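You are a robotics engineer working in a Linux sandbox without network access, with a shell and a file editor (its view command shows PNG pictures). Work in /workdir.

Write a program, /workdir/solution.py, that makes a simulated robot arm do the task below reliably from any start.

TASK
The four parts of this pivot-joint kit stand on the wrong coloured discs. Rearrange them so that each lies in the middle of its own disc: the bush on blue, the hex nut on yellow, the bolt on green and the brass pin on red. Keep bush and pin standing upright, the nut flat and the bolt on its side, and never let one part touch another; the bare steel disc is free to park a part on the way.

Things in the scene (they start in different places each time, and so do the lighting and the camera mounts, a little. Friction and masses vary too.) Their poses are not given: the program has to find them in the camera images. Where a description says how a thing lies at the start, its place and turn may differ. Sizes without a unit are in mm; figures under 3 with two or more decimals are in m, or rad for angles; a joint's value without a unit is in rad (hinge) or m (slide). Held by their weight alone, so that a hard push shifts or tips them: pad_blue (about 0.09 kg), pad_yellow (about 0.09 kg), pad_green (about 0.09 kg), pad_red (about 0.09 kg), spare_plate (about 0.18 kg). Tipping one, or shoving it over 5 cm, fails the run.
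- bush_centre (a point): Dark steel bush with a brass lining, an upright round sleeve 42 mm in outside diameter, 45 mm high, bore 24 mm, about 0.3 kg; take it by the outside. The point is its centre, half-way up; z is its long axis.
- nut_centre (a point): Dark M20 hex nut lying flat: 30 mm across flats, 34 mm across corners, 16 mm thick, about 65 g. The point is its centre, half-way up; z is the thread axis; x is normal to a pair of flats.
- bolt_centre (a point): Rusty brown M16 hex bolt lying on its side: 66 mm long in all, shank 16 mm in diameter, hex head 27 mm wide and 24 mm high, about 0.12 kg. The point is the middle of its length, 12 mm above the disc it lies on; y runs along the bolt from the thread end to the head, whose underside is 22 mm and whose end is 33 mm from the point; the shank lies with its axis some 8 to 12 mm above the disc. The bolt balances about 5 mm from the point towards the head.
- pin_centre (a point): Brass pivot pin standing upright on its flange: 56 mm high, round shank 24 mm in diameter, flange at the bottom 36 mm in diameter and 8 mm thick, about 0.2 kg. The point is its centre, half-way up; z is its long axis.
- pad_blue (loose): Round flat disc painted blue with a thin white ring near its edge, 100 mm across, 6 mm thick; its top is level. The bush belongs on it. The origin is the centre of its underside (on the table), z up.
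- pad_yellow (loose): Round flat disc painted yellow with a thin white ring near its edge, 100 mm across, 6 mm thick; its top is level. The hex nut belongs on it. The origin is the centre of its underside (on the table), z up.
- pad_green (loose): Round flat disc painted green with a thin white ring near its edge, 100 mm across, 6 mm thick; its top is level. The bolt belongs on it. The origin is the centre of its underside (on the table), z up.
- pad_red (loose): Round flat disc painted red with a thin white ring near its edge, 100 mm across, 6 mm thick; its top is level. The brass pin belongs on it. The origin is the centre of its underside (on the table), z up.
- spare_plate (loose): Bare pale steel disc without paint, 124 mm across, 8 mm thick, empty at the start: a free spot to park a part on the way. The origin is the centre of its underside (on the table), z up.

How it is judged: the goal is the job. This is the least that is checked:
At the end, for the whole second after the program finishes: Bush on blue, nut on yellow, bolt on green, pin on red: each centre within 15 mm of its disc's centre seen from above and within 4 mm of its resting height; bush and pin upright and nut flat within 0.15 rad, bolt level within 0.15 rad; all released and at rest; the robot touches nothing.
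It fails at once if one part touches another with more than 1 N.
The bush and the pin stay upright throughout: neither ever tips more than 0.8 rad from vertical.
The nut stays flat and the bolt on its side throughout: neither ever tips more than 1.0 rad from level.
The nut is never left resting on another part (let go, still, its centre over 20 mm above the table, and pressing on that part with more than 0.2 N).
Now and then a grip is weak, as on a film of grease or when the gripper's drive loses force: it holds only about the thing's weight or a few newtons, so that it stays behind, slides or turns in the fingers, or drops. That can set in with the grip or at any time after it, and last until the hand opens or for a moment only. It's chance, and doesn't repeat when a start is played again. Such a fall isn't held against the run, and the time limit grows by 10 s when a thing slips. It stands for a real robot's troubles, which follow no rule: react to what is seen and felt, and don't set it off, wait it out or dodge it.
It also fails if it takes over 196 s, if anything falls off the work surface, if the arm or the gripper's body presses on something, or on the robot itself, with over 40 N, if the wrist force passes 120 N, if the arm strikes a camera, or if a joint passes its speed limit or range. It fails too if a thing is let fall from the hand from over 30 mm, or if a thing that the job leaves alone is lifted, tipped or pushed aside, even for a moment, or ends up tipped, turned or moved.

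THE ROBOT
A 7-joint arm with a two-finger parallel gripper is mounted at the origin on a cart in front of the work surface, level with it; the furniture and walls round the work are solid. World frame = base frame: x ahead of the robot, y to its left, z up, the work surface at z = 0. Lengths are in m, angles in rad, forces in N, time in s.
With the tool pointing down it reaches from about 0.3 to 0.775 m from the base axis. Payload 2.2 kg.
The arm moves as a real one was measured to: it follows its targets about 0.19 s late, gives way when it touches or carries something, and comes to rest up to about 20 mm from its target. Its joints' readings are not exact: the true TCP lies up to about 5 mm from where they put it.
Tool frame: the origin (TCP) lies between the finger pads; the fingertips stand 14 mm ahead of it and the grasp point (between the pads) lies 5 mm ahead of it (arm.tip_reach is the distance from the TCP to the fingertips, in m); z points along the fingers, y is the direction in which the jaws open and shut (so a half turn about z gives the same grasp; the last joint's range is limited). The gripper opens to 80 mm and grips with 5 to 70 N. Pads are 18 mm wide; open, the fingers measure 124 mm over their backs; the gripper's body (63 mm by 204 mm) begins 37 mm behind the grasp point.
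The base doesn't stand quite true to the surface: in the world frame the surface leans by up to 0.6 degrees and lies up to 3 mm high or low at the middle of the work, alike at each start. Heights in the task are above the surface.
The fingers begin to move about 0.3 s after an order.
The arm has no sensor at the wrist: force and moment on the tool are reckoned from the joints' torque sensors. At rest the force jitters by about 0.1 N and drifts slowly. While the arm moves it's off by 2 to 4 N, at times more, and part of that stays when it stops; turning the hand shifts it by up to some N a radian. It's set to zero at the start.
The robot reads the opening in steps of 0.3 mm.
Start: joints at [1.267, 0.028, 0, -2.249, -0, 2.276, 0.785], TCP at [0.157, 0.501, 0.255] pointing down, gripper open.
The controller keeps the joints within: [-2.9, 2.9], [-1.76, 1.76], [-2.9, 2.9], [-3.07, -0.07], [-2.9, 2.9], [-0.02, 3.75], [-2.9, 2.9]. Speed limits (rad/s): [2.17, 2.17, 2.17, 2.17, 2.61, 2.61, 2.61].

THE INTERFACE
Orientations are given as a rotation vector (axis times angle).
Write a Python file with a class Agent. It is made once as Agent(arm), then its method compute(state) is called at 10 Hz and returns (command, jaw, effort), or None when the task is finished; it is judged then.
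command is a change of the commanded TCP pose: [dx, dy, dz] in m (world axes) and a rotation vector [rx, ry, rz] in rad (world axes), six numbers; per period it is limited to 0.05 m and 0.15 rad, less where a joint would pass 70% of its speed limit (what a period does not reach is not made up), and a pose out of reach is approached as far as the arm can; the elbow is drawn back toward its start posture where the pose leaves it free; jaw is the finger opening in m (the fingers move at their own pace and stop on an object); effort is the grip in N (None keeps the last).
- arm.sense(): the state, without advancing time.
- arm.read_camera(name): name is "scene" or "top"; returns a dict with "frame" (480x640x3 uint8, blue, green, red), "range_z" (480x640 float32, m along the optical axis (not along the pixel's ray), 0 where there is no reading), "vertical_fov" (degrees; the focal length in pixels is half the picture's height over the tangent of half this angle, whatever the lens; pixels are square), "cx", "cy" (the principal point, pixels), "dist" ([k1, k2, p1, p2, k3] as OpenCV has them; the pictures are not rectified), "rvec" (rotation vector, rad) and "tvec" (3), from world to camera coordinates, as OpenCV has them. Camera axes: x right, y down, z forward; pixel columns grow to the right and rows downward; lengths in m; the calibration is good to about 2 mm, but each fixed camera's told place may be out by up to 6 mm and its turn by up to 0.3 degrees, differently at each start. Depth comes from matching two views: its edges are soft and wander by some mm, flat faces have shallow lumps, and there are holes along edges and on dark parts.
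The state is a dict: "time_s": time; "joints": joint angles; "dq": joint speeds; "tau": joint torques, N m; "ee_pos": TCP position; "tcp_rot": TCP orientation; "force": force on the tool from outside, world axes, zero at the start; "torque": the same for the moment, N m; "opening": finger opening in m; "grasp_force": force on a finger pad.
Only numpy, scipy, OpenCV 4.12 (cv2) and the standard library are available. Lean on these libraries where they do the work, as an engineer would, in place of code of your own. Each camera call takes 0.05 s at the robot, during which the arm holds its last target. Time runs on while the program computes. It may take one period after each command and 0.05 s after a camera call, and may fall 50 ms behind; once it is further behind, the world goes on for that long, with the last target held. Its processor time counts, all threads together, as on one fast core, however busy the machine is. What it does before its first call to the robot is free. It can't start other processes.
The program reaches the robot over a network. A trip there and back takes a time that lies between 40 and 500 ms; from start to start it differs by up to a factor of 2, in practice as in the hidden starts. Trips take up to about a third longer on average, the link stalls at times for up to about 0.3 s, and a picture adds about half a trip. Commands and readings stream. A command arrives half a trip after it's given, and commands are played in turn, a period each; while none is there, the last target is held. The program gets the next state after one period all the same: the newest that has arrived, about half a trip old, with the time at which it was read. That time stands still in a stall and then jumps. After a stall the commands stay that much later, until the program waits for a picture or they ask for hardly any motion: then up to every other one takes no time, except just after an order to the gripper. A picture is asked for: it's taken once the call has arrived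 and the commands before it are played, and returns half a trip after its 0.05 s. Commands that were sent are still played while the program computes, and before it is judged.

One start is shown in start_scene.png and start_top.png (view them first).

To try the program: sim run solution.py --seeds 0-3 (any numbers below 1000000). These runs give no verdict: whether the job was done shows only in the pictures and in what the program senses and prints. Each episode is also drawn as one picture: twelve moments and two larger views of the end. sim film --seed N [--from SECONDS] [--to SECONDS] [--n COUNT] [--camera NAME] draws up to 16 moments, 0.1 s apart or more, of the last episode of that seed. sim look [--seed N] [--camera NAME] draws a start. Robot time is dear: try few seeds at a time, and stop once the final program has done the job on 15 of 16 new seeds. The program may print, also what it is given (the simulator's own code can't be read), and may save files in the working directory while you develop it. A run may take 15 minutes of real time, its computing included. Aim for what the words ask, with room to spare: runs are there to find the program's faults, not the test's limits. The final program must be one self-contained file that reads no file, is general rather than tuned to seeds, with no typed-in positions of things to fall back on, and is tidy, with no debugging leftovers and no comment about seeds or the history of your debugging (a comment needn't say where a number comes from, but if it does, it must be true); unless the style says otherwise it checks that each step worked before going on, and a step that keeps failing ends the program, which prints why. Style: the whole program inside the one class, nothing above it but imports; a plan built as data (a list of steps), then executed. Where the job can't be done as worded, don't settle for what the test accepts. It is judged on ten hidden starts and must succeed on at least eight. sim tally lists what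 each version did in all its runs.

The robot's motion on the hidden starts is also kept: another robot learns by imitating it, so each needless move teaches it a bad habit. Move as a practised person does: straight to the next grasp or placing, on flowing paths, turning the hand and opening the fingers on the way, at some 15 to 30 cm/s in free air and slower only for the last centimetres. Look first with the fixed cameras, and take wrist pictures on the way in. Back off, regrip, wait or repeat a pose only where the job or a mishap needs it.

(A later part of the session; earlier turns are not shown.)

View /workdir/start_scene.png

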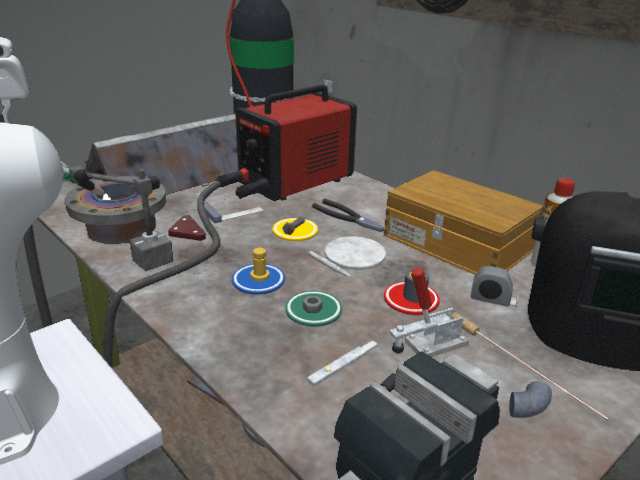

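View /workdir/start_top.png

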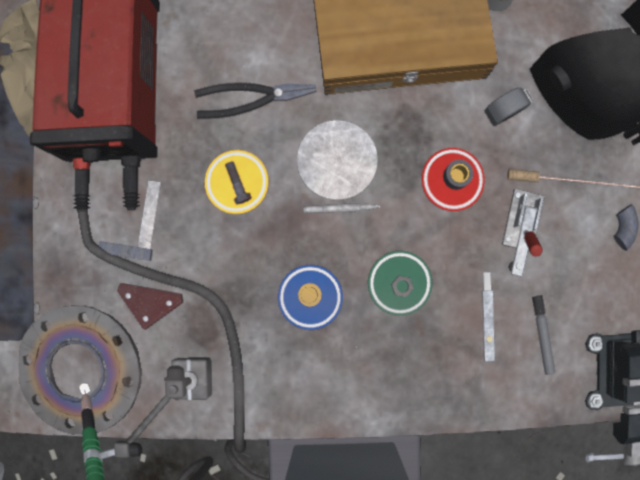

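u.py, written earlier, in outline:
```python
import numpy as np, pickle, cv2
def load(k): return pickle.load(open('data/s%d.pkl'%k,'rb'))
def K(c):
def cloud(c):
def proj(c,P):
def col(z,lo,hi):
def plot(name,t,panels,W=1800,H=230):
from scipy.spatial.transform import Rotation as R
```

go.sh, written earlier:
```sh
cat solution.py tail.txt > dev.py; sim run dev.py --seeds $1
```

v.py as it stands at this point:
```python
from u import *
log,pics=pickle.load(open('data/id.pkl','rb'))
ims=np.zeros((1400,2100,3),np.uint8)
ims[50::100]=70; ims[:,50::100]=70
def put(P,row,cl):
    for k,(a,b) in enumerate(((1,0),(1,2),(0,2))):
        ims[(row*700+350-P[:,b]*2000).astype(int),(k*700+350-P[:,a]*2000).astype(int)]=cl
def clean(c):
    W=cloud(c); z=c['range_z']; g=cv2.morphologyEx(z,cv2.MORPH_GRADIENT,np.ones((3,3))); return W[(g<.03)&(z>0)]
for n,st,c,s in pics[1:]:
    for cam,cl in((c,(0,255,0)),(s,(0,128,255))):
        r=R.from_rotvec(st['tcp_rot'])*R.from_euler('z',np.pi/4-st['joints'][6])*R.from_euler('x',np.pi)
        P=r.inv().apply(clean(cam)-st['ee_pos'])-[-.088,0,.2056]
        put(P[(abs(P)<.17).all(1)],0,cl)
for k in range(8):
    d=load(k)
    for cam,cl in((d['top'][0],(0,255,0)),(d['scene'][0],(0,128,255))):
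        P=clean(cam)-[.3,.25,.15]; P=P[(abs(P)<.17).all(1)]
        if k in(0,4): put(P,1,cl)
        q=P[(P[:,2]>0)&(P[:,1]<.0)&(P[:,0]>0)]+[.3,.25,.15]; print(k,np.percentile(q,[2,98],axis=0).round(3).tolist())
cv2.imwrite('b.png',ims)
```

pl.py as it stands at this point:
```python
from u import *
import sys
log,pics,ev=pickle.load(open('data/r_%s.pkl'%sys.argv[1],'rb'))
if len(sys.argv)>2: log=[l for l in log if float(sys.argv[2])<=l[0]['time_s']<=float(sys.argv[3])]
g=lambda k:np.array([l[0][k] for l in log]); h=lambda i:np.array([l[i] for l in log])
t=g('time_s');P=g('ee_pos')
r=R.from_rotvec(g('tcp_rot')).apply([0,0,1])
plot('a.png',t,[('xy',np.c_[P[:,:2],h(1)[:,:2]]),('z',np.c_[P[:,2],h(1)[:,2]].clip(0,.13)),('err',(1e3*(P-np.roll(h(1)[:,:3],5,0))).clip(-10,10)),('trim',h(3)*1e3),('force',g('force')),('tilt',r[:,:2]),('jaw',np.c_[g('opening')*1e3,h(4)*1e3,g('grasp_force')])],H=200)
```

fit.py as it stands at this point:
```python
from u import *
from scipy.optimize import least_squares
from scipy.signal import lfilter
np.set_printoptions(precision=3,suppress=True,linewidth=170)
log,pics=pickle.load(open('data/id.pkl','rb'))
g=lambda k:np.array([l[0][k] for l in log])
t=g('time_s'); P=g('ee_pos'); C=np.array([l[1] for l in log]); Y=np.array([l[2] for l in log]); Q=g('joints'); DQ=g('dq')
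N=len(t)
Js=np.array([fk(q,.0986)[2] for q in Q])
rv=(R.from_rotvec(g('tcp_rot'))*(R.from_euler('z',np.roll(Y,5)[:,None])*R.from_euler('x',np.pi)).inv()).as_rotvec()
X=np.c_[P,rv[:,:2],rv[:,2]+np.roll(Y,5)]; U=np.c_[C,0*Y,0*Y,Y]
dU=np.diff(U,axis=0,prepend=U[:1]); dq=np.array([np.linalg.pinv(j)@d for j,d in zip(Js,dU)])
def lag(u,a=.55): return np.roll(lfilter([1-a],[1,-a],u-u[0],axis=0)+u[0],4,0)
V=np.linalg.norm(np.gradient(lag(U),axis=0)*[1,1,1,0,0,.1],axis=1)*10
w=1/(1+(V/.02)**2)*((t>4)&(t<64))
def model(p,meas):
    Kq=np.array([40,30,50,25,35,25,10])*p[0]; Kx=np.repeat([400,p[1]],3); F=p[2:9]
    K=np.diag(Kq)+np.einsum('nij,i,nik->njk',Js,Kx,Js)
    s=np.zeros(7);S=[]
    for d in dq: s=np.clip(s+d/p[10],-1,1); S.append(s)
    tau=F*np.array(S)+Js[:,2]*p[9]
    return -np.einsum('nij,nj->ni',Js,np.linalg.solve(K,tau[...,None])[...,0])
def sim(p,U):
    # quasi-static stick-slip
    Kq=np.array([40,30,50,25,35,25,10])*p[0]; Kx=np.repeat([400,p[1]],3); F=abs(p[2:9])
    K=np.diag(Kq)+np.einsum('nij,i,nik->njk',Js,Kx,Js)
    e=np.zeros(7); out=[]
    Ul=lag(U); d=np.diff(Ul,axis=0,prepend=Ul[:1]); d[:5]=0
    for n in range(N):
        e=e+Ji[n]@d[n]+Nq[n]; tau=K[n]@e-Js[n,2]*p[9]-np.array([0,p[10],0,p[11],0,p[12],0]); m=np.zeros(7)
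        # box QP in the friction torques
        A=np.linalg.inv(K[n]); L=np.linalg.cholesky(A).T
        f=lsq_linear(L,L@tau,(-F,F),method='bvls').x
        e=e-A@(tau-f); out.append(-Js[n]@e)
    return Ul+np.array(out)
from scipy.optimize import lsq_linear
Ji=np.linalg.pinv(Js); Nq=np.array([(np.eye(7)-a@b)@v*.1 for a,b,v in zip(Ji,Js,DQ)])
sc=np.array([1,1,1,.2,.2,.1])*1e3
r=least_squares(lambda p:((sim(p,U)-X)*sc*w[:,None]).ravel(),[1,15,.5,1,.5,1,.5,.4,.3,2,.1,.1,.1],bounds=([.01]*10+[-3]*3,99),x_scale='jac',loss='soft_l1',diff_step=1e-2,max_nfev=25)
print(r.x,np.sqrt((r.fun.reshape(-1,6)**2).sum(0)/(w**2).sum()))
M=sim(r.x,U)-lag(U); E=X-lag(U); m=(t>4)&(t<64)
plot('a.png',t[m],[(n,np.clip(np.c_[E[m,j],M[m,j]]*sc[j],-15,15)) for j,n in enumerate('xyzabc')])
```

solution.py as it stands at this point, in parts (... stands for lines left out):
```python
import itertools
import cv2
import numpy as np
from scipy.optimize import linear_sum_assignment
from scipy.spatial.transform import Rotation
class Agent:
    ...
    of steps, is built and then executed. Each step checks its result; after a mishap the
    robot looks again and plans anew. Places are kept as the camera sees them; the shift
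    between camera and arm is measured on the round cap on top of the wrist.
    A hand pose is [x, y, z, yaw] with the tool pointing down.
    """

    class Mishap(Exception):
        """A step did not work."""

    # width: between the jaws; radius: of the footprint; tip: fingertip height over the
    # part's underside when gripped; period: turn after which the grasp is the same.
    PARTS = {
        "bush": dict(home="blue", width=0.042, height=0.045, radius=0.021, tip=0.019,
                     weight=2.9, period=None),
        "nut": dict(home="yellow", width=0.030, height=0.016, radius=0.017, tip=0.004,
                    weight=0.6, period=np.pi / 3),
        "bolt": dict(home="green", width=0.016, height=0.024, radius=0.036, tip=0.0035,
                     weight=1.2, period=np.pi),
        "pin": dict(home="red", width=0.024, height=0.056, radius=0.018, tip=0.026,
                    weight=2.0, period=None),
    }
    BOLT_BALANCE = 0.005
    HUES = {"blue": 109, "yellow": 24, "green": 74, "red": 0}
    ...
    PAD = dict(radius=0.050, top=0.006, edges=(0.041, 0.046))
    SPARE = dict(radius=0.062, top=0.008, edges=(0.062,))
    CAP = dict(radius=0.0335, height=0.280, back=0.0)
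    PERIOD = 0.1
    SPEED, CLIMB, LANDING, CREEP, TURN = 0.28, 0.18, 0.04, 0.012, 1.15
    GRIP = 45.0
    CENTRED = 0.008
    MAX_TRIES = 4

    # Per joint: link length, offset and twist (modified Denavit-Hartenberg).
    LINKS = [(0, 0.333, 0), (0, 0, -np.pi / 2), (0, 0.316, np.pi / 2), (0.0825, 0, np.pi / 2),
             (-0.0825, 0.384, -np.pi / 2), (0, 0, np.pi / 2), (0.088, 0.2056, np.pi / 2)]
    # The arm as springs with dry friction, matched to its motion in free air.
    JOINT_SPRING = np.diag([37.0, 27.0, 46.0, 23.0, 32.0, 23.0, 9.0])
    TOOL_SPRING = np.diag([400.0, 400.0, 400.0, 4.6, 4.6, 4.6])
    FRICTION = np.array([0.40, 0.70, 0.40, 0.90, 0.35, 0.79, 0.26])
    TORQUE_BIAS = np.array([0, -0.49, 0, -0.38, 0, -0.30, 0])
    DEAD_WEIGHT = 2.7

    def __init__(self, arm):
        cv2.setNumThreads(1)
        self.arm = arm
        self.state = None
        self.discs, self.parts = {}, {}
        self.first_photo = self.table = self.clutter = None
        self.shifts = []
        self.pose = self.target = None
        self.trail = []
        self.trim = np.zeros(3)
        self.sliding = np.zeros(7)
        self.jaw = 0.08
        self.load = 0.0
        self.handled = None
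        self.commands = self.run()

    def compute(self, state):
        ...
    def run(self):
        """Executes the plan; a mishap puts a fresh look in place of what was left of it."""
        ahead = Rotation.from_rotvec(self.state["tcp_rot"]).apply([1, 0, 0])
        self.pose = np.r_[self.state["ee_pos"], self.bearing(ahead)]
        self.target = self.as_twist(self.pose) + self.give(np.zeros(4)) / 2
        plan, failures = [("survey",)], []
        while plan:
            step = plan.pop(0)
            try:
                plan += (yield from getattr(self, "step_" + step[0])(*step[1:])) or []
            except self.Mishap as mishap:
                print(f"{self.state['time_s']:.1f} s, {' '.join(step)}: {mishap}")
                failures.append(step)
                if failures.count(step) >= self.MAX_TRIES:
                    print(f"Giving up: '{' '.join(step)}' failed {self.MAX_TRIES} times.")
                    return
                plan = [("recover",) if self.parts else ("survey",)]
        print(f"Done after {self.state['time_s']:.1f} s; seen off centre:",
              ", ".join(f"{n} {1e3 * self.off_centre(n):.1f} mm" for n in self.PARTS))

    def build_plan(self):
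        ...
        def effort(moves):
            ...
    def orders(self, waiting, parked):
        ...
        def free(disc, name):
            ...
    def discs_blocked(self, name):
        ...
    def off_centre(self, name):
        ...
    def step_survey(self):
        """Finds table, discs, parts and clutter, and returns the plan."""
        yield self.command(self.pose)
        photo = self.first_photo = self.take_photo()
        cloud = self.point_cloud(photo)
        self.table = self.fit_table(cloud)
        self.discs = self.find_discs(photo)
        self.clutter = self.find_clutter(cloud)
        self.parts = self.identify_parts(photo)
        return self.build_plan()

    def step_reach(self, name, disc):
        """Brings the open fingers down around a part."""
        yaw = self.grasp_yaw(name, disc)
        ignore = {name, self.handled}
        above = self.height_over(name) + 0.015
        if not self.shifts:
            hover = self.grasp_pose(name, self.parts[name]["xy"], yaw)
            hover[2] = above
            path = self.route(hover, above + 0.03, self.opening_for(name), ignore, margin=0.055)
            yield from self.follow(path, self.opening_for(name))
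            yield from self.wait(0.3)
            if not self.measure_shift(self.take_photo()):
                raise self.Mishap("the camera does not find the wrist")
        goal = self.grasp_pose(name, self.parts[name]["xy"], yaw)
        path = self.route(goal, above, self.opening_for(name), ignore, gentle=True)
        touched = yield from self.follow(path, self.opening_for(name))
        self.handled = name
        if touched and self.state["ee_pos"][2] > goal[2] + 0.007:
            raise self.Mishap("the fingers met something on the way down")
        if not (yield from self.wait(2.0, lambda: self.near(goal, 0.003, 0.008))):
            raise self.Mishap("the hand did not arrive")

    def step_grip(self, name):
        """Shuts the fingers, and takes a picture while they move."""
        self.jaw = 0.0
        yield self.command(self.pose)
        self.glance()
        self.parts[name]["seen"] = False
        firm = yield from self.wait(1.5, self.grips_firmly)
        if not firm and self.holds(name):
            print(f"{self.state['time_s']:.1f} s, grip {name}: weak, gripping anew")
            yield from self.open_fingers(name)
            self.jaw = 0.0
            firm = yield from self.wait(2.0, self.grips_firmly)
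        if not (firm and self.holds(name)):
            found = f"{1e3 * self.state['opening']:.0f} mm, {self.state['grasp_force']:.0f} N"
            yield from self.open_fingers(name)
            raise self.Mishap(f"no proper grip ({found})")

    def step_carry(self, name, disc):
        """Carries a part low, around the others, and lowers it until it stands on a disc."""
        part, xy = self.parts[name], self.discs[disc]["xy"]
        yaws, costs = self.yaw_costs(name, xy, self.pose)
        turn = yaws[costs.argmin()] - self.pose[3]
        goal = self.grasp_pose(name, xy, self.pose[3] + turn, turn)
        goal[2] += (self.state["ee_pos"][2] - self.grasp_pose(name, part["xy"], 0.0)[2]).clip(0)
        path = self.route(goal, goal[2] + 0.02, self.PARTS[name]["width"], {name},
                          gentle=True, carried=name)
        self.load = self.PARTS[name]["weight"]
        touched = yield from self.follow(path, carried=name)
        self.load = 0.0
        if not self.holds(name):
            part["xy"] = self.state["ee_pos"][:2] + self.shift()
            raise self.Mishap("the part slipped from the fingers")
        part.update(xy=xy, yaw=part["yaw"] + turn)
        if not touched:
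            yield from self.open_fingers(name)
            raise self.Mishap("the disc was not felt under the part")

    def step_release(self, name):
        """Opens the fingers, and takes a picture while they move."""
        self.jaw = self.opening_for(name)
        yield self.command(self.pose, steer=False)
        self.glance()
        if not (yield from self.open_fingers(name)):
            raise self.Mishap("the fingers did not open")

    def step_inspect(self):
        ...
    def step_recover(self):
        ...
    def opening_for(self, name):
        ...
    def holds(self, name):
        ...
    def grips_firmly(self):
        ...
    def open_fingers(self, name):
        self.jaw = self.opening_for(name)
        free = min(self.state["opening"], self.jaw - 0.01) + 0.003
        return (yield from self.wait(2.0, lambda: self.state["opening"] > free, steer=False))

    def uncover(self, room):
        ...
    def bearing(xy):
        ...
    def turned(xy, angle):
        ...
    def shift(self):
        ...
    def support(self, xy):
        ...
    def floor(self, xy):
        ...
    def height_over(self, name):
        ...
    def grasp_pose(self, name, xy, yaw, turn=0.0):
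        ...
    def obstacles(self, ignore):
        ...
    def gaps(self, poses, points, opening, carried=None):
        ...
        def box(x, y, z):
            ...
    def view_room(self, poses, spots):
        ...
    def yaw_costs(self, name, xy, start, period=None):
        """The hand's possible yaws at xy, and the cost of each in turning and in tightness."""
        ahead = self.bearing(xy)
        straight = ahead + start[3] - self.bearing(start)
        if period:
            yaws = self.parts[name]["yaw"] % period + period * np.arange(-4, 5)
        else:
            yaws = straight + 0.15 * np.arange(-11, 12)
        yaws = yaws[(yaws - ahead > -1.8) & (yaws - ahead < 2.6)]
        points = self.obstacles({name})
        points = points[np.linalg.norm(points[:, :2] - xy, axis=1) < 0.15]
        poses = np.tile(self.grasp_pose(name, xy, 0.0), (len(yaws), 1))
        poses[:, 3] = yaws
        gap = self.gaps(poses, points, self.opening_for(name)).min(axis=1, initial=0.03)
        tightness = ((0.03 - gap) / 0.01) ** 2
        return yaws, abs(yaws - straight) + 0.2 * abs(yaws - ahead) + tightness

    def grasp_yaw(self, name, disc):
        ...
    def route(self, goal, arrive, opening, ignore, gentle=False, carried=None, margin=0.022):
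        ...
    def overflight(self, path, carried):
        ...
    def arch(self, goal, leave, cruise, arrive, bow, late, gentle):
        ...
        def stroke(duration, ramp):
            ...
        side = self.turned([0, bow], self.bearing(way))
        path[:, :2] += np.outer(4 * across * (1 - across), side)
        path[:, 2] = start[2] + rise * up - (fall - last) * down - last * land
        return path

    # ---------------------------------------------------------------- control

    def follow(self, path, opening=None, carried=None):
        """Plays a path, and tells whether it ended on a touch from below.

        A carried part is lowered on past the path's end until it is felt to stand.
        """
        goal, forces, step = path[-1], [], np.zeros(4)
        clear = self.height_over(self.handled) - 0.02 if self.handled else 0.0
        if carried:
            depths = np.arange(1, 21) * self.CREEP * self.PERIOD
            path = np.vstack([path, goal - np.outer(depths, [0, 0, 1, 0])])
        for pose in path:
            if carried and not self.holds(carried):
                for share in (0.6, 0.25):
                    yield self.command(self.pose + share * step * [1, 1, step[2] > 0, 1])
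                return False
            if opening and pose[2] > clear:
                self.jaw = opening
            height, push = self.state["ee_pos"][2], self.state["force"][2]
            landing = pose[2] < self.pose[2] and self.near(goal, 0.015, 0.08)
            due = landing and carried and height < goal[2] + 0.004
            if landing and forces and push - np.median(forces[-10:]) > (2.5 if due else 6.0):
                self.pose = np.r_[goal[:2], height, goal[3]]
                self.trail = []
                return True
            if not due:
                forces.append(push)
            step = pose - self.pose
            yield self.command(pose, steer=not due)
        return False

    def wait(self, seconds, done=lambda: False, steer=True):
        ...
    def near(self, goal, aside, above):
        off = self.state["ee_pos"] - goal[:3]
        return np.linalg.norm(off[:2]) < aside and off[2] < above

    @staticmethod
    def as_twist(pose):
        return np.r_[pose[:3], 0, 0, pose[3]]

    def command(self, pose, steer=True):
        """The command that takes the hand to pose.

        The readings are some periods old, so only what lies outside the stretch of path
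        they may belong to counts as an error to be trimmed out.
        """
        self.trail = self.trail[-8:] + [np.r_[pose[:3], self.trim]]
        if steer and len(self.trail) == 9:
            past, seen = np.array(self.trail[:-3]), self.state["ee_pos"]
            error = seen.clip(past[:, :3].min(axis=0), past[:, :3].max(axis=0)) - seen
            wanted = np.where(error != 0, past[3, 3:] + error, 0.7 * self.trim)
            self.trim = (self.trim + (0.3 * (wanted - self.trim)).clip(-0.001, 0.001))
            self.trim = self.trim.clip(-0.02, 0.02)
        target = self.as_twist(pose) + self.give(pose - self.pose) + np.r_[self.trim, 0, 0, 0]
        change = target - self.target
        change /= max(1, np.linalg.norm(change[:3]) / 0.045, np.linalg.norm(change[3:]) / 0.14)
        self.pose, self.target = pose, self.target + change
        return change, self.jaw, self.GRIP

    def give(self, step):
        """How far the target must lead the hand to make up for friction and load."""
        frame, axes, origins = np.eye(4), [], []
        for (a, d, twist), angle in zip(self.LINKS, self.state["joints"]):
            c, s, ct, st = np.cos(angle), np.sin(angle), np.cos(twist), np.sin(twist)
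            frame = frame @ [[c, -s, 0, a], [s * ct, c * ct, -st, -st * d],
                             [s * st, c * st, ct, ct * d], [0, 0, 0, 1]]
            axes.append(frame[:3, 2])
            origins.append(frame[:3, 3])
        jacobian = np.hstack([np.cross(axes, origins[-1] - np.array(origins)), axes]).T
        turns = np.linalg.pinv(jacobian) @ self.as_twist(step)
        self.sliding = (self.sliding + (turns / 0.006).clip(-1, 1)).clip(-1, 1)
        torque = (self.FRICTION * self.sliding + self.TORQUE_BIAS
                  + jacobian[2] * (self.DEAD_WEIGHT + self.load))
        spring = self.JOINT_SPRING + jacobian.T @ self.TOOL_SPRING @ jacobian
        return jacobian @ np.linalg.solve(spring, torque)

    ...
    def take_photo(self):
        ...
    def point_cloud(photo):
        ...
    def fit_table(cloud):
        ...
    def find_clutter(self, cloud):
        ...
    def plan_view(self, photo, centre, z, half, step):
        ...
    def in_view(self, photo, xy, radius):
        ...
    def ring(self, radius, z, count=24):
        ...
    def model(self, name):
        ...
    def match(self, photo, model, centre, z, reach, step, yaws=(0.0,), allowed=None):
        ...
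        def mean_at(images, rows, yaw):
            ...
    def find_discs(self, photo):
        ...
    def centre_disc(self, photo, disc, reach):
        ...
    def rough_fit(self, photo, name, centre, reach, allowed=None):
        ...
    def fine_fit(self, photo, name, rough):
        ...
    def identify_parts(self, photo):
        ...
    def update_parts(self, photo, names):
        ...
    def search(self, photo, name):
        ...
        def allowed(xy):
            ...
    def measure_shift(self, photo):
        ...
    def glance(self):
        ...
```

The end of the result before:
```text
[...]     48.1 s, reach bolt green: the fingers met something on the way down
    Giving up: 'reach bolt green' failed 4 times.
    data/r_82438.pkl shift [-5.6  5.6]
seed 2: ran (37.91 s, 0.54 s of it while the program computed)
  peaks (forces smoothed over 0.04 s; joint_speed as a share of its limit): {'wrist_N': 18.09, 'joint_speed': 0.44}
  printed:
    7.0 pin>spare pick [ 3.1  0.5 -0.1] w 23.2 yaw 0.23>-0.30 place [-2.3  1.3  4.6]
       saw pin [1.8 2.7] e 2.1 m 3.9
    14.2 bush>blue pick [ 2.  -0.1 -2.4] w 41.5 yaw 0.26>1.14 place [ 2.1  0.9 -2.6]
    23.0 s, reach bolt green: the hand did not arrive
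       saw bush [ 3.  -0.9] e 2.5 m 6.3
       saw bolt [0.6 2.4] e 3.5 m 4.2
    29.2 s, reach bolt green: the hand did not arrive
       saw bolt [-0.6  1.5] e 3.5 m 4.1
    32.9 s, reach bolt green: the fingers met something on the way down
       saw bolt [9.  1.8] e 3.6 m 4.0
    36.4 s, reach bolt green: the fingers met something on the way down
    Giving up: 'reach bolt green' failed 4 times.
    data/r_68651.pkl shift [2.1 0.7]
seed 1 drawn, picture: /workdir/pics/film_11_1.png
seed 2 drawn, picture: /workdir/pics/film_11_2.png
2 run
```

```bash
cd /workdir; python3 pl.py 82438
```

View /workdir/a.png

View /workdir/pics/film_11_1.png

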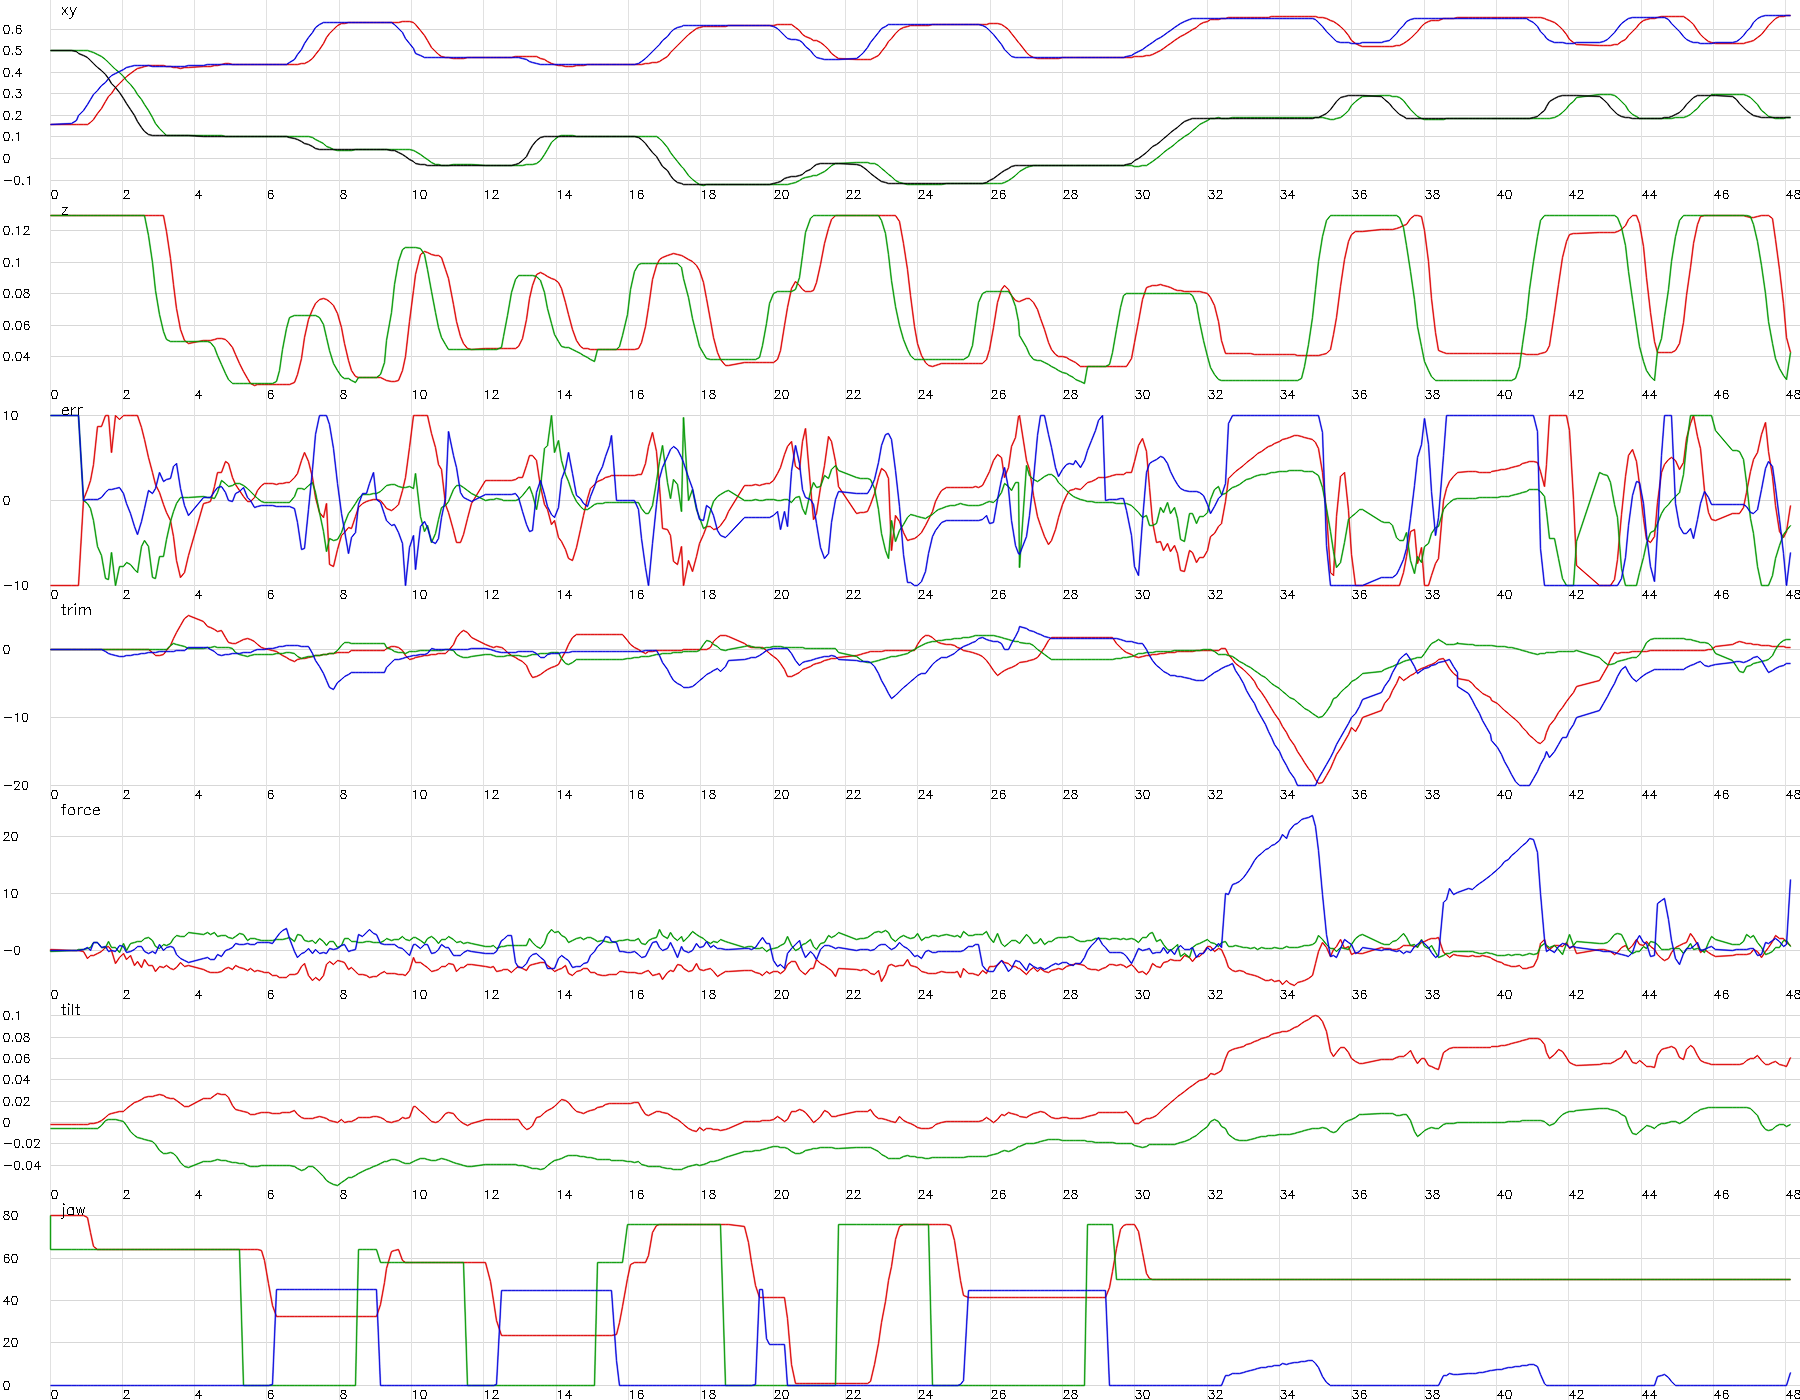

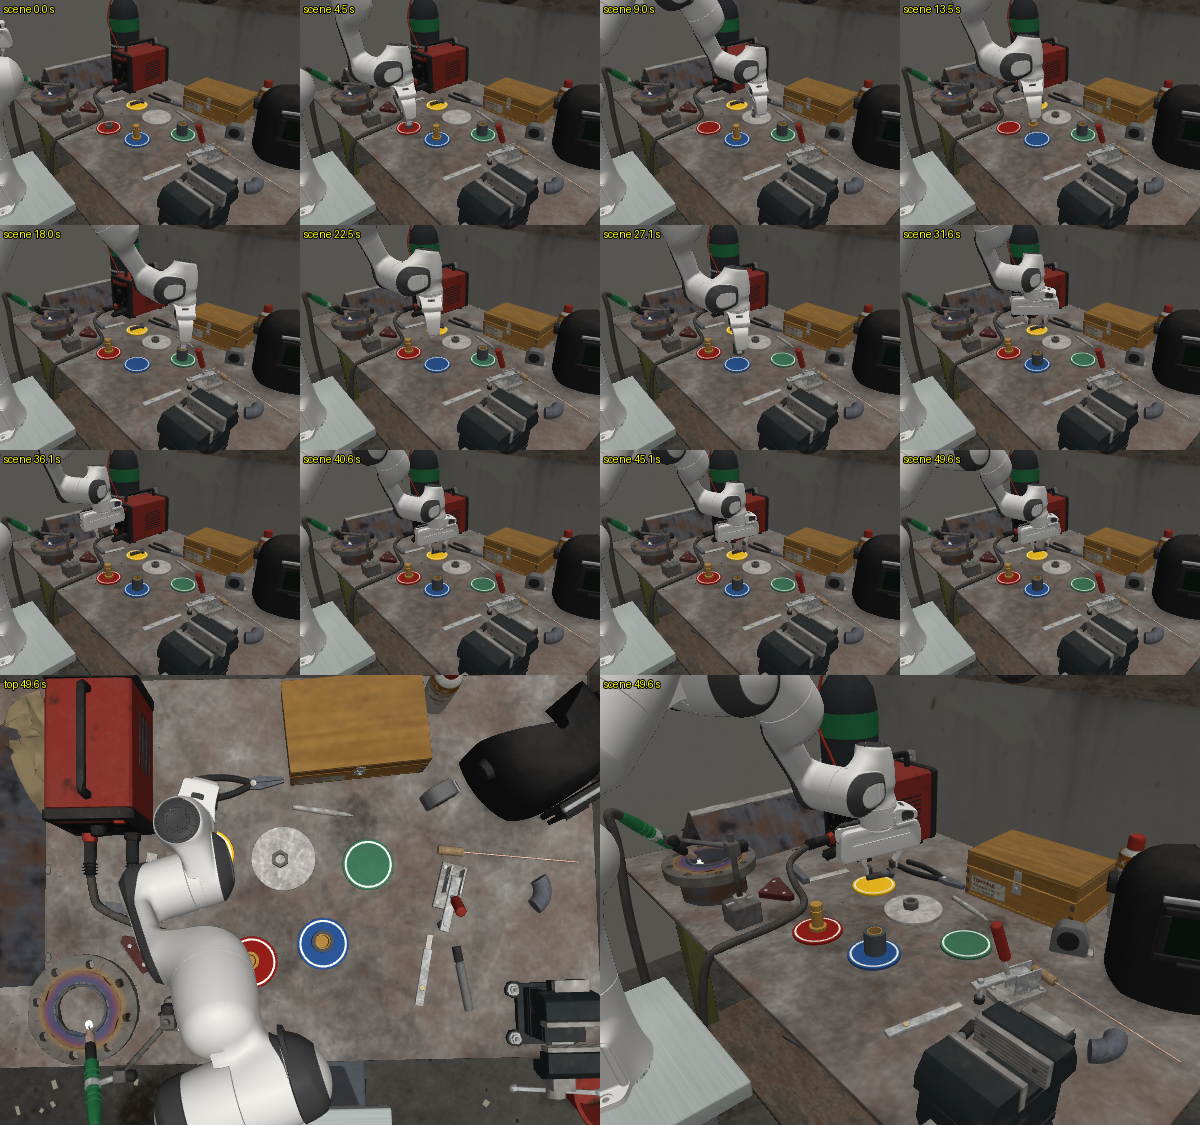

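```bash
cd /workdir; cat > fit2.py <<'E'
from u import *
import sys
from scipy.optimize import least_squares
np.set_printoptions(precision=3,suppress=True,linewidth=170)
def prep(sts,TP,TR,ok):
    g=lambda k:np.array([s[k] for s in sts])
    t=g('time_s'); Q=g('joints'); DQ=g('dq'); J=np.array([fk(q,.0986)[2] for q in Q])
    i=np.maximum(np.arange(len(t))-3,0)
    E=np.c_[TP[i]-g('ee_pos'),(TR[i]*R.from_rotvec(g('tcp_rot')).inv()).as_rotvec()]
    A=np.gradient(DQ,axis=0)*10
    dt=np.gradient(t); bad=np.convolve(abs(dt-.1)>.03,np.ones(5),'same')>0
    return J,DQ,A,E,ok&~bad&(t>1.5),t
D=[]
log,_=pickle.load(open('data/id.pkl','rb')); sts=[l[0] for l in log]; Y=np.array([l[2] for l in log]); t=np.array([s['time_s'] for s in sts])
D.append(prep(sts,np.array([l[1] for l in log]),R.from_euler('z',Y[:,None])*R.from_euler('x',np.pi),t<64))
for n in sys.argv[1:]:
    log,_,_=pickle.load(open('data/r_%s.pkl'%n,'rb')); sts=[l[0] for l in log]; T=np.array([l[2] for l in log])
    r=[R.from_euler('z',1.267)*R.from_euler('x',np.pi)]
    for d in np.diff(T[:,3:],axis=0): r.append(R.from_rotvec(d)*r[-1])
    ok=np.array([s['grasp_force']==0 and s['force'][2]<4 for s in sts])
    off=(T[0,:3]-log[0][1][:3])/2
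    D.append(prep(sts,T[:,:3]-T[0,:3]+off+[.157,.501,.255],R.concatenate(r),ok)); print(off,T[0])
J,DQ,A,E,ok,t=[np.concatenate(x) for x in zip(*D)]
V=np.einsum('nij,nj->ni',J,DQ)
mv=(abs(DQ[:,[1,3,5]])>.01).all(1)
sc=np.array([1,1,1,.15,.15,.05])*1e3
def pred(p):
    K=np.diag(np.array([40,30,50,25,35,25,10])*p[0])+np.einsum('nij,i,nik->njk',J,np.repeat([500,p[1]],3),J)
    tau=p[2:9]*np.tanh(DQ/.01)+J[:,2]*p[9]+p[10:17]*DQ+np.array([0,p[17],0,p[18],0,p[19],0])+np.einsum('nij,ni->nj',J[:,:3],V[:,:3]*p[20]+p[21]*np.einsum('nij,nj->ni',J[:,:3],A))
    return np.einsum('nij,nj->ni',J,np.linalg.solve(K,tau[...,None])[...,0])
def res(p):
    r=(pred(p)-E)*sc; v=V*sc*.06
    return r-v*((r*v).sum(1)/((v*v).sum(1)+4))[:,None]*.9
m=ok&mv
r=least_squares(lambda p:res(p)[m].ravel(),[1,10]+[.5]*7+[2]+[4,6,5,5,3,2,1]+[0,0,0,37,5],loss='soft_l1',bounds=([.01]*9+[-9]+[0]*7+[-9]*3+[0,0],200),x_scale='jac')
print(r.x,m.sum(),np.median(abs(res(r.x)[m]),0))
plot('a.png',np.arange(ok.sum())/10,[(n,np.clip(np.c_[(E-.19*V)[ok,j],(pred(r.x)-.19*V)[ok,j]]*sc[j],-20,20)) for j,n in enumerate('xyzab')])
E
OMP_NUM_THREADS=1 python3 fit2.py 82438 68651
```

View /workdir/a.png

```text
[-0.    -0.001  0.003] [ 0.156  0.499  0.259  0.006 -0.002  1.267]
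[-0.    -0.001  0.003] [ 0.156  0.499  0.259  0.006 -0.002  1.267]
[ 2.106  2.403  0.865  2.58   1.472  1.742  1.088  1.287  0.499  7.518 19.993 12.925 17.713 15.982 14.126  8.362  4.306  2.283 -3.48  -0.746 73.109  9.284] 306 [1.47  0.835 1.41  0.597 0.682 0.445]
```

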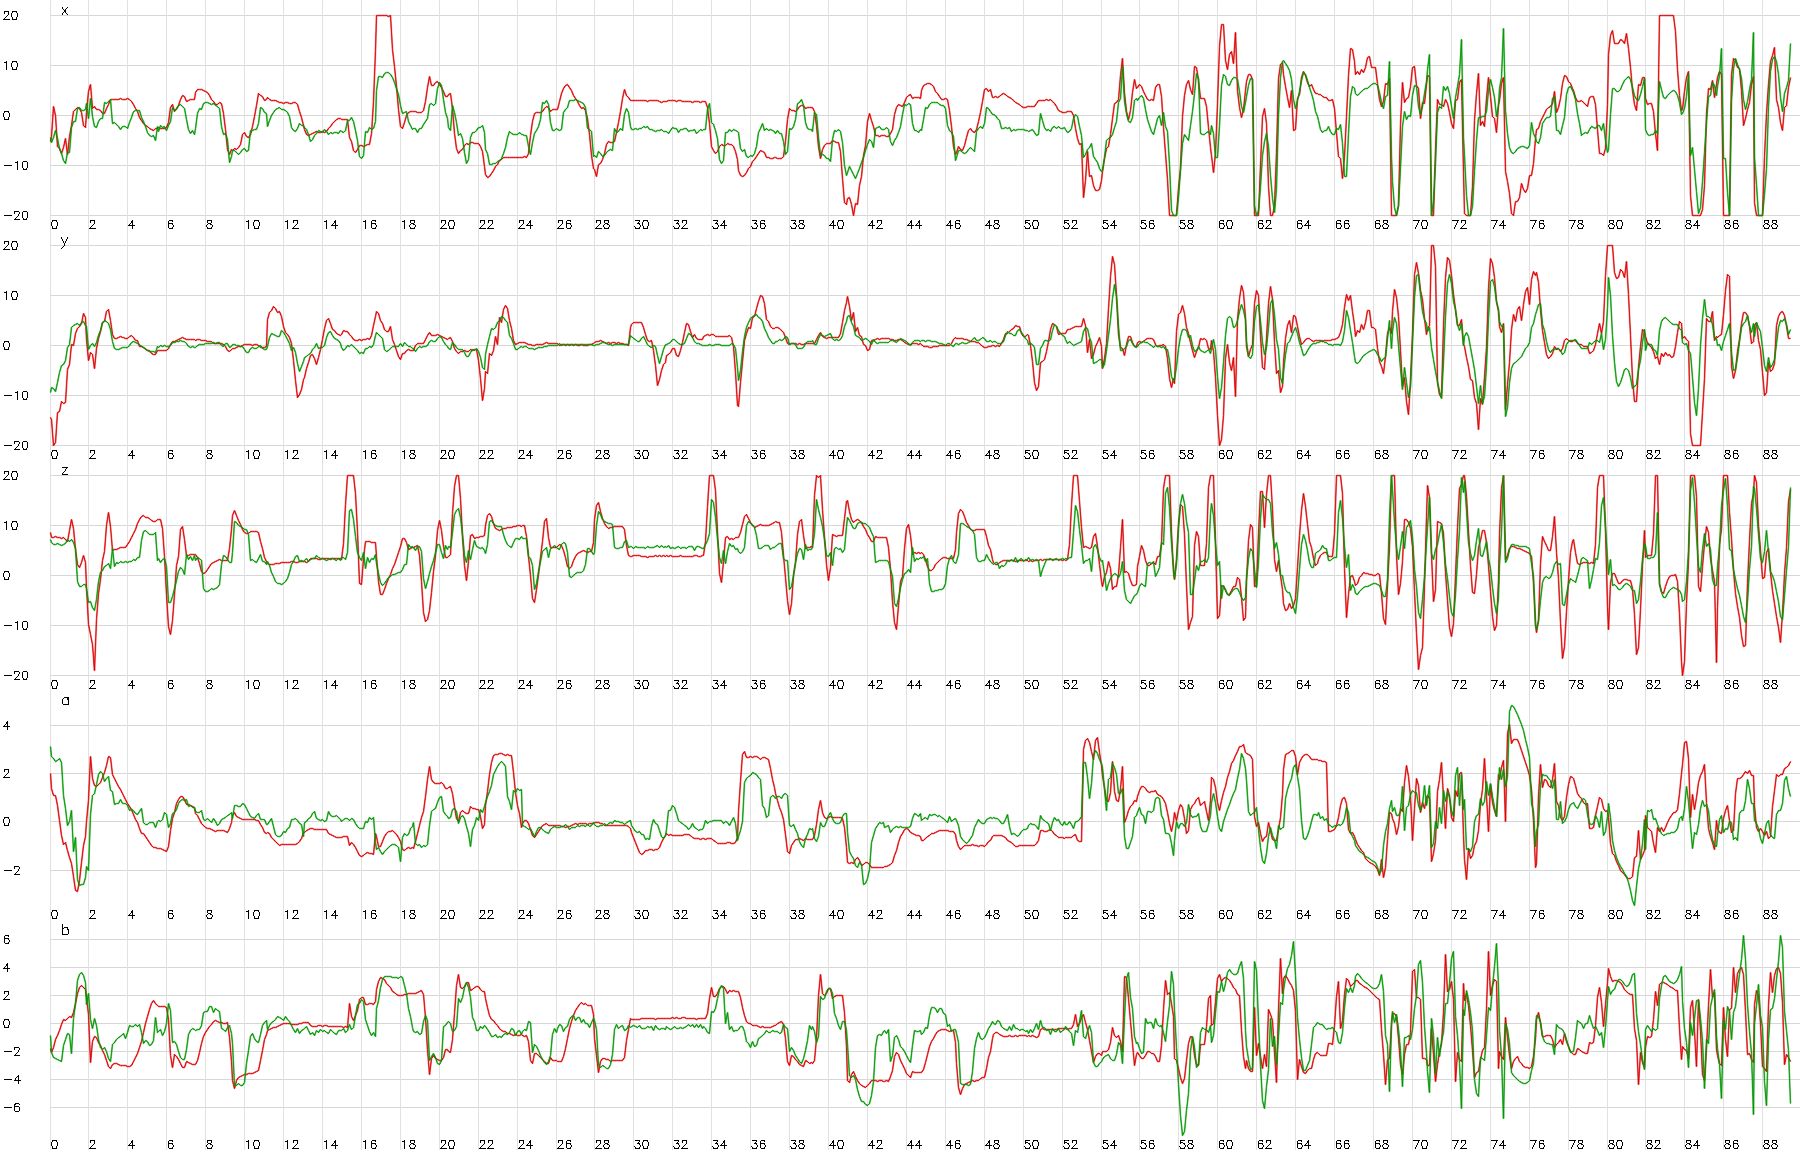

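```bash
cd /workdir; cat > ed.py <<'E'
s=open('solution.py').read()
def rep(a,b):
    global s
    assert s.count(a)==1,(s.count(a),a); s=s.replace(a,b)
def span(a,b,new):
    global s
    i=s.index(a); j=s.index(b,i); s=s[:i]+new+s[j:]
def save(): open('solution.py','w').write(s)
E
python3 - <<'E'
from ed import *
rep('''        """A step did not work."""
''','''        """A step did not work. remedy: steps that put it right without a new look."""

        def __init__(self, why, remedy=()):
            super().__init__(why)
            self.remedy = list(remedy)
''')
span('    # The arm as springs','    def __init__(self, arm)','''    # The arm as springs with dry friction.
    JOINT_SPRING = np.diag([55.0, 41.0, 69.0, 34.0, 48.0, 34.0, 14.0])
    TOOL_SPRING = np.diag([600.0, 600.0, 600.0, 7.0, 7.0, 7.0])
    FRICTION = np.array([0.6, 1.05, 0.6, 1.35, 0.5, 1.2, 0.4])
    TORQUE_BIAS = np.array([0, -0.73, 0, -0.58, 0, -0.45, 0])
    DEAD_WEIGHT = 4.0
    START_SAG = 0.003

''')
rep('''self.as_twist(self.pose) + self.give(np.zeros(4)) / 2''','''self.as_twist(self.pose + [0, 0, self.START_SAG, 0])''')
rep('''"""Executes the plan; a mishap puts a fresh look in place of what was left of it."""''','''"""Executes the plan. A mishap is met with its remedy, or else with a fresh look."""''')
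rep('''                plan = [("recover",) if self.parts else ("survey",)]
''','''                look = ("recover",) if self.parts else ("survey",)
                plan = mishap.remedy + plan if mishap.remedy else [look]
''')
rep('''self.parts[name]["yaw"] % period +''','''(self.parts[name]["yaw"] + np.pi / 2) % period +''')
span('''        touched = yield from self.follow(path, self.opening_for(name))''','    def step_release','''        yield from self.follow(path, self.opening_for(name), settle=True)
        self.handled = name
        if not self.near(goal, 0.005, 0.006):
            raise self.Mishap("the hand did not get down to the part")

    def step_grip(self, name):
        """Shuts the fingers, and uses the time they take for a look at the other parts."""
        self.jaw = 0.0
        yield self.command(self.pose)
        self.glance()
        self.parts[name]["seen"] = False
        firm = yield from self.wait(1.8, self.grips_firmly)
        holds = self.holds(name)
        if not (firm and holds):
            found = f"{1e3 * self.state['opening']:.0f} mm, {self.state['grasp_force']:.0f} N"
            yield from self.open_fingers(name)
            raise self.Mishap(f"no proper grip ({found})", [("grip", name)] if holds else [])

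    def step_carry(self, name, disc):
        """Carries a part low, around the others, and lowers it until it stands on a disc."""
        part, xy, start = self.parts[name], self.discs[disc]["xy"], self.pose
        yaws, costs = self.yaw_costs(name, xy, start)
        turn = yaws[costs.argmin()] - start[3]
        goal = self.grasp_pose(name, xy, start[3] + turn, turn)
        # The jaws centre the part; a miss along the pads or in height stays in the grasp.
        miss = self.state["ee_pos"] - self.grasp_pose(name, part["xy"], 0.0)[:3]
        goal[:3] += np.r_[self.turned(self.turned(miss, -start[3]) * [1, 0], goal[3]), miss[2]]
        path = self.route(goal, goal[2] + 0.02, self.PARTS[name]["width"], {name},
                          gentle=True, carried=name)
        outcome = yield from self.transport(path, name)
        if outcome == "weak":
            back = self.arch(start, 0.0, self.pose[2], start[2] + 0.015, 0.0, 0.0, True)
            outcome = yield from self.transport(back, name, may_turn_back=False)
            if outcome != "lost":
                yield from self.open_fingers(name)
                raise self.Mishap("the grip went weak, so the part was set back",
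                                  [("grip", name), ("carry", name, disc)])
        if outcome == "lost":
            raise self.Mishap("the part slipped from the fingers")
        part.update(xy=xy, yaw=part["yaw"] + turn)
        if outcome != "stands":
            yield from self.open_fingers(name)
            raise self.Mishap("the disc was not felt under the part")

''')
rep('''"""Opens the fingers, and takes a picture while they move."""''','''"""Opens the fingers, and uses the time they take for a look at the other parts."""''')
rep('''yield self.command(self.pose, steer=False)''','''yield self.command(self.pose)''')
rep('''> free, steer=False))''','''> free))''')
span('    def follow(','    def near(','''    def follow(self, path, opening=None, settle=False):
        """Plays a path with the empty hand; stops if it comes down on something."""
        goal, forces = path[-1], []
        clear = self.height_over(self.handled) - 0.02 if self.handled else 0.0
        for count, pose in enumerate(list(path) + [goal] * 25 * settle):
            if opening and pose[2] > clear:
                self.jaw = opening
            if count >= len(path) and self.near(goal, 0.003, 0.003):
                return
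            if settle and self.touches(goal, forces, 5.0):
                return
            forces.append(self.state["force"][2])
            yield self.command(pose, steer=True)

    def transport(self, path, name, may_turn_back=True):
        """Plays a path with a part in hand, then lowers it on until it is felt to stand.

        Returns "stands", "hangs", "lost", or "weak" if the grip fades at the outset.
        """
        goal, forces, step = path[-1], [], np.zeros(4)
        creep = goal - np.outer(np.arange(1, 21) * self.CREEP * self.PERIOD, [0, 0, 1, 0])
        for pose in np.vstack([path[:-1], creep]):
            here = self.state["ee_pos"]
            outset = may_turn_back and np.linalg.norm(pose[:2] - path[0, :2]) < 0.04
            if not self.holds(name) or outset and not self.grips_firmly():
                for share in (0.5, 0.2):
                    yield self.command(self.pose + share * step * [1, 1, 0, 1])
                return "weak" if self.holds(name) else "lost"
            if np.linalg.norm(here[:2] - path[0, :2]) > 0.01 or not may_turn_back:
                self.parts[name]["xy"] = self.parts[name]["xy"] + (
                    here - self.grasp_pose(name, self.parts[name]["xy"], 0.0)[:3])[:2]
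            due = self.near(goal, 0.015, 0.004)
            if self.touches(goal, forces, 2.5 if due else 6.0):
                return "stands"
            if not (due and forces):
                forces.append(self.state["force"][2])
            step = pose - self.pose
            yield self.command(pose, load=self.PARTS[name]["weight"])
        return "hangs"

    def touches(self, goal, forces, threshold):
        """Whether the hand is pushed up on its way down to goal; if so it stays at that height."""
        landing = self.near(goal, 0.015, 0.06) and self.pose[2] < self.state["ee_pos"][2]
        if landing and forces and self.state["force"][2] > np.median(forces[-10:]) + threshold:
            self.pose = np.r_[goal[:2], self.state["ee_pos"][2], goal[3]]
            return True
        return False

    def wait(self, seconds, done=lambda: False):
        """Holds the pose until done() or for so long; returns done()."""
        for _ in range(round(seconds / self.PERIOD)):
            if done():
                break
            yield self.command(self.pose)
        return done()

''')
span('    def command(','        frame, axes','''    def command(self, pose, steer=False, load=0.0):
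        """The command that takes the hand to pose.

        The readings are some periods old. So errors are trimmed out only near rest, and
        only as far as they lie outside the stretch of path that a reading may belong to.
        """
        def orientation(twist):
            return Rotation.from_rotvec(twist[3:] * [1, 1, 0]) * Rotation.from_euler("z", twist[5])

        self.trail = self.trail[-7:] + [np.r_[pose[:3], self.trim]]
        trail = np.array(self.trail)
        if np.ptp(trail[:, :3], axis=0).max() > 0.02:
            self.trim = 0.95 * self.trim
        elif steer:
            past, seen = trail[:5], self.state["ee_pos"]
            error = seen.clip(past[:, :3].min(axis=0), past[:, :3].max(axis=0)) - seen
            wanted = (past[:, 3:].mean(axis=0) + error).clip(-0.02, 0.02)
            self.trim = self.trim + 0.5 * (wanted - self.trim)
        change = self.as_twist(pose + np.r_[self.trim, 0]) - self.target
        change += self.give(pose - self.pose, load)
        change /= max(1, np.linalg.norm(change[:3]) / 0.045, np.linalg.norm(change[3:]) / 0.14)
        turn = orientation(self.target + change) * orientation(self.target).inv()
        self.pose, self.target = pose, self.target + change
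        return np.r_[change[:3], turn.as_rotvec()], self.jaw, self.GRIP

    def give(self, step, load):
        """How far the target must lead the hand to make up for friction and load."""
''')
rep('self.DEAD_WEIGHT + self.load','self.DEAD_WEIGHT + load')
rep('        self.load = 0.0\n','')
save()
E
sh go.sh 1-2
```

```text
seed 1: ran (43.63 s, 0.3 s of it while the program computed)
  peaks (forces smoothed over 0.04 s; joint_speed as a share of its limit): {'wrist_N': 10.06, 'joint_speed': 0.54}
  printed:
    6.7 nut>spare pick [ 2.4 -0.6 -0.8] w 29.5 yaw 1.25>1.09 place [0.3 0.7 0.7]
       saw nut [-0.9  3.6] e 3.1 m 2.6
    13.2 pin>red pick [1.2 0.3 1.2] w 23.2 yaw 0.98>1.29 place [0.8 1.8 0.4]
       saw pin [0.6 1.5] e 2.3 m 3.6
    20.2 bush>blue pick [-0.2 -0.4  0.6] w 41.2 yaw 0.87>1.00 place [-1.  -0.2 -0.8]
       saw bush [-1.5 -0.3] e 2.3 m 4.0
    29.4 bolt>green pick [-0.6 -3.2 -0.6] w 14.7 yaw -0.20>-0.68 place [-0.1  2.1  0.5]
       saw bolt [2.7 5.4] e 2.1 m 3.9
    36.4 nut>yellow pick [ 1.3 -0.2  1.1] w 29.2 yaw 0.03>0.25 place [1.9 1.  0.6]
       saw nut [1.5 4.5] e 3.4 m 2.9
    Done after 41.7 s; seen off centre: bush 1.5 mm, nut 4.7 mm, bolt 6.0 mm, pin 2.2 mm
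    data/r_82438.pkl shift [-4.9  5.6]
seed 2: ran (42.44 s, 0.3 s of it while the program computed)
  peaks (forces smoothed over 0.04 s; joint_speed as a share of its limit): {'wrist_N': 7.86, 'joint_speed': 0.47}
  printed:
    7.0 pin>spare pick [3.  0.2 0.9] w 23.2 yaw 0.23>-0.30 place [ 3.1 -1.1  1.8]
       saw pin [2.1 3. ] e 2.2 m 2.6
    14.7 bush>blue pick [ 1.1 -0.1  1.3] w 41.2 yaw 0.26>1.14 place [1.  1.5 1. ]
    21.7 bolt>green pick [ 1.  -0.3  1.1] w 14.7 yaw 1.25>1.45 place [-1.   2.1  0.5]
       saw bush [1.5 0.6] e 2.5 m 7.1
       saw bolt [0.  2.4] e 1.7 m 2.6
    28.6 nut>yellow pick [1.8 0.1 0.9] w 29.2 yaw 1.02>1.28 place [-0.   4.8  0.1]
       saw nut [0.3 2.4] e 3.1 m 4.0
    35.8 pin>red pick [ 2.1 -0.5  1.3] w 23.2 yaw 0.93>1.02 place [0.2 0.8 1.9]
       saw pin [0.9 0.6] e 2.6 m 3.8
    Done after 40.7 s; seen off centre: bush 1.5 mm, nut 2.4 mm, bolt 2.4 mm, pin 1.1 mm
    data/r_68651.pkl shift [2.1 0.7]
seed 1 drawn, picture: /workdir/pics/film_13_1.png
seed 2 drawn, picture: /workdir/pics/film_13_2.png
2 run
```

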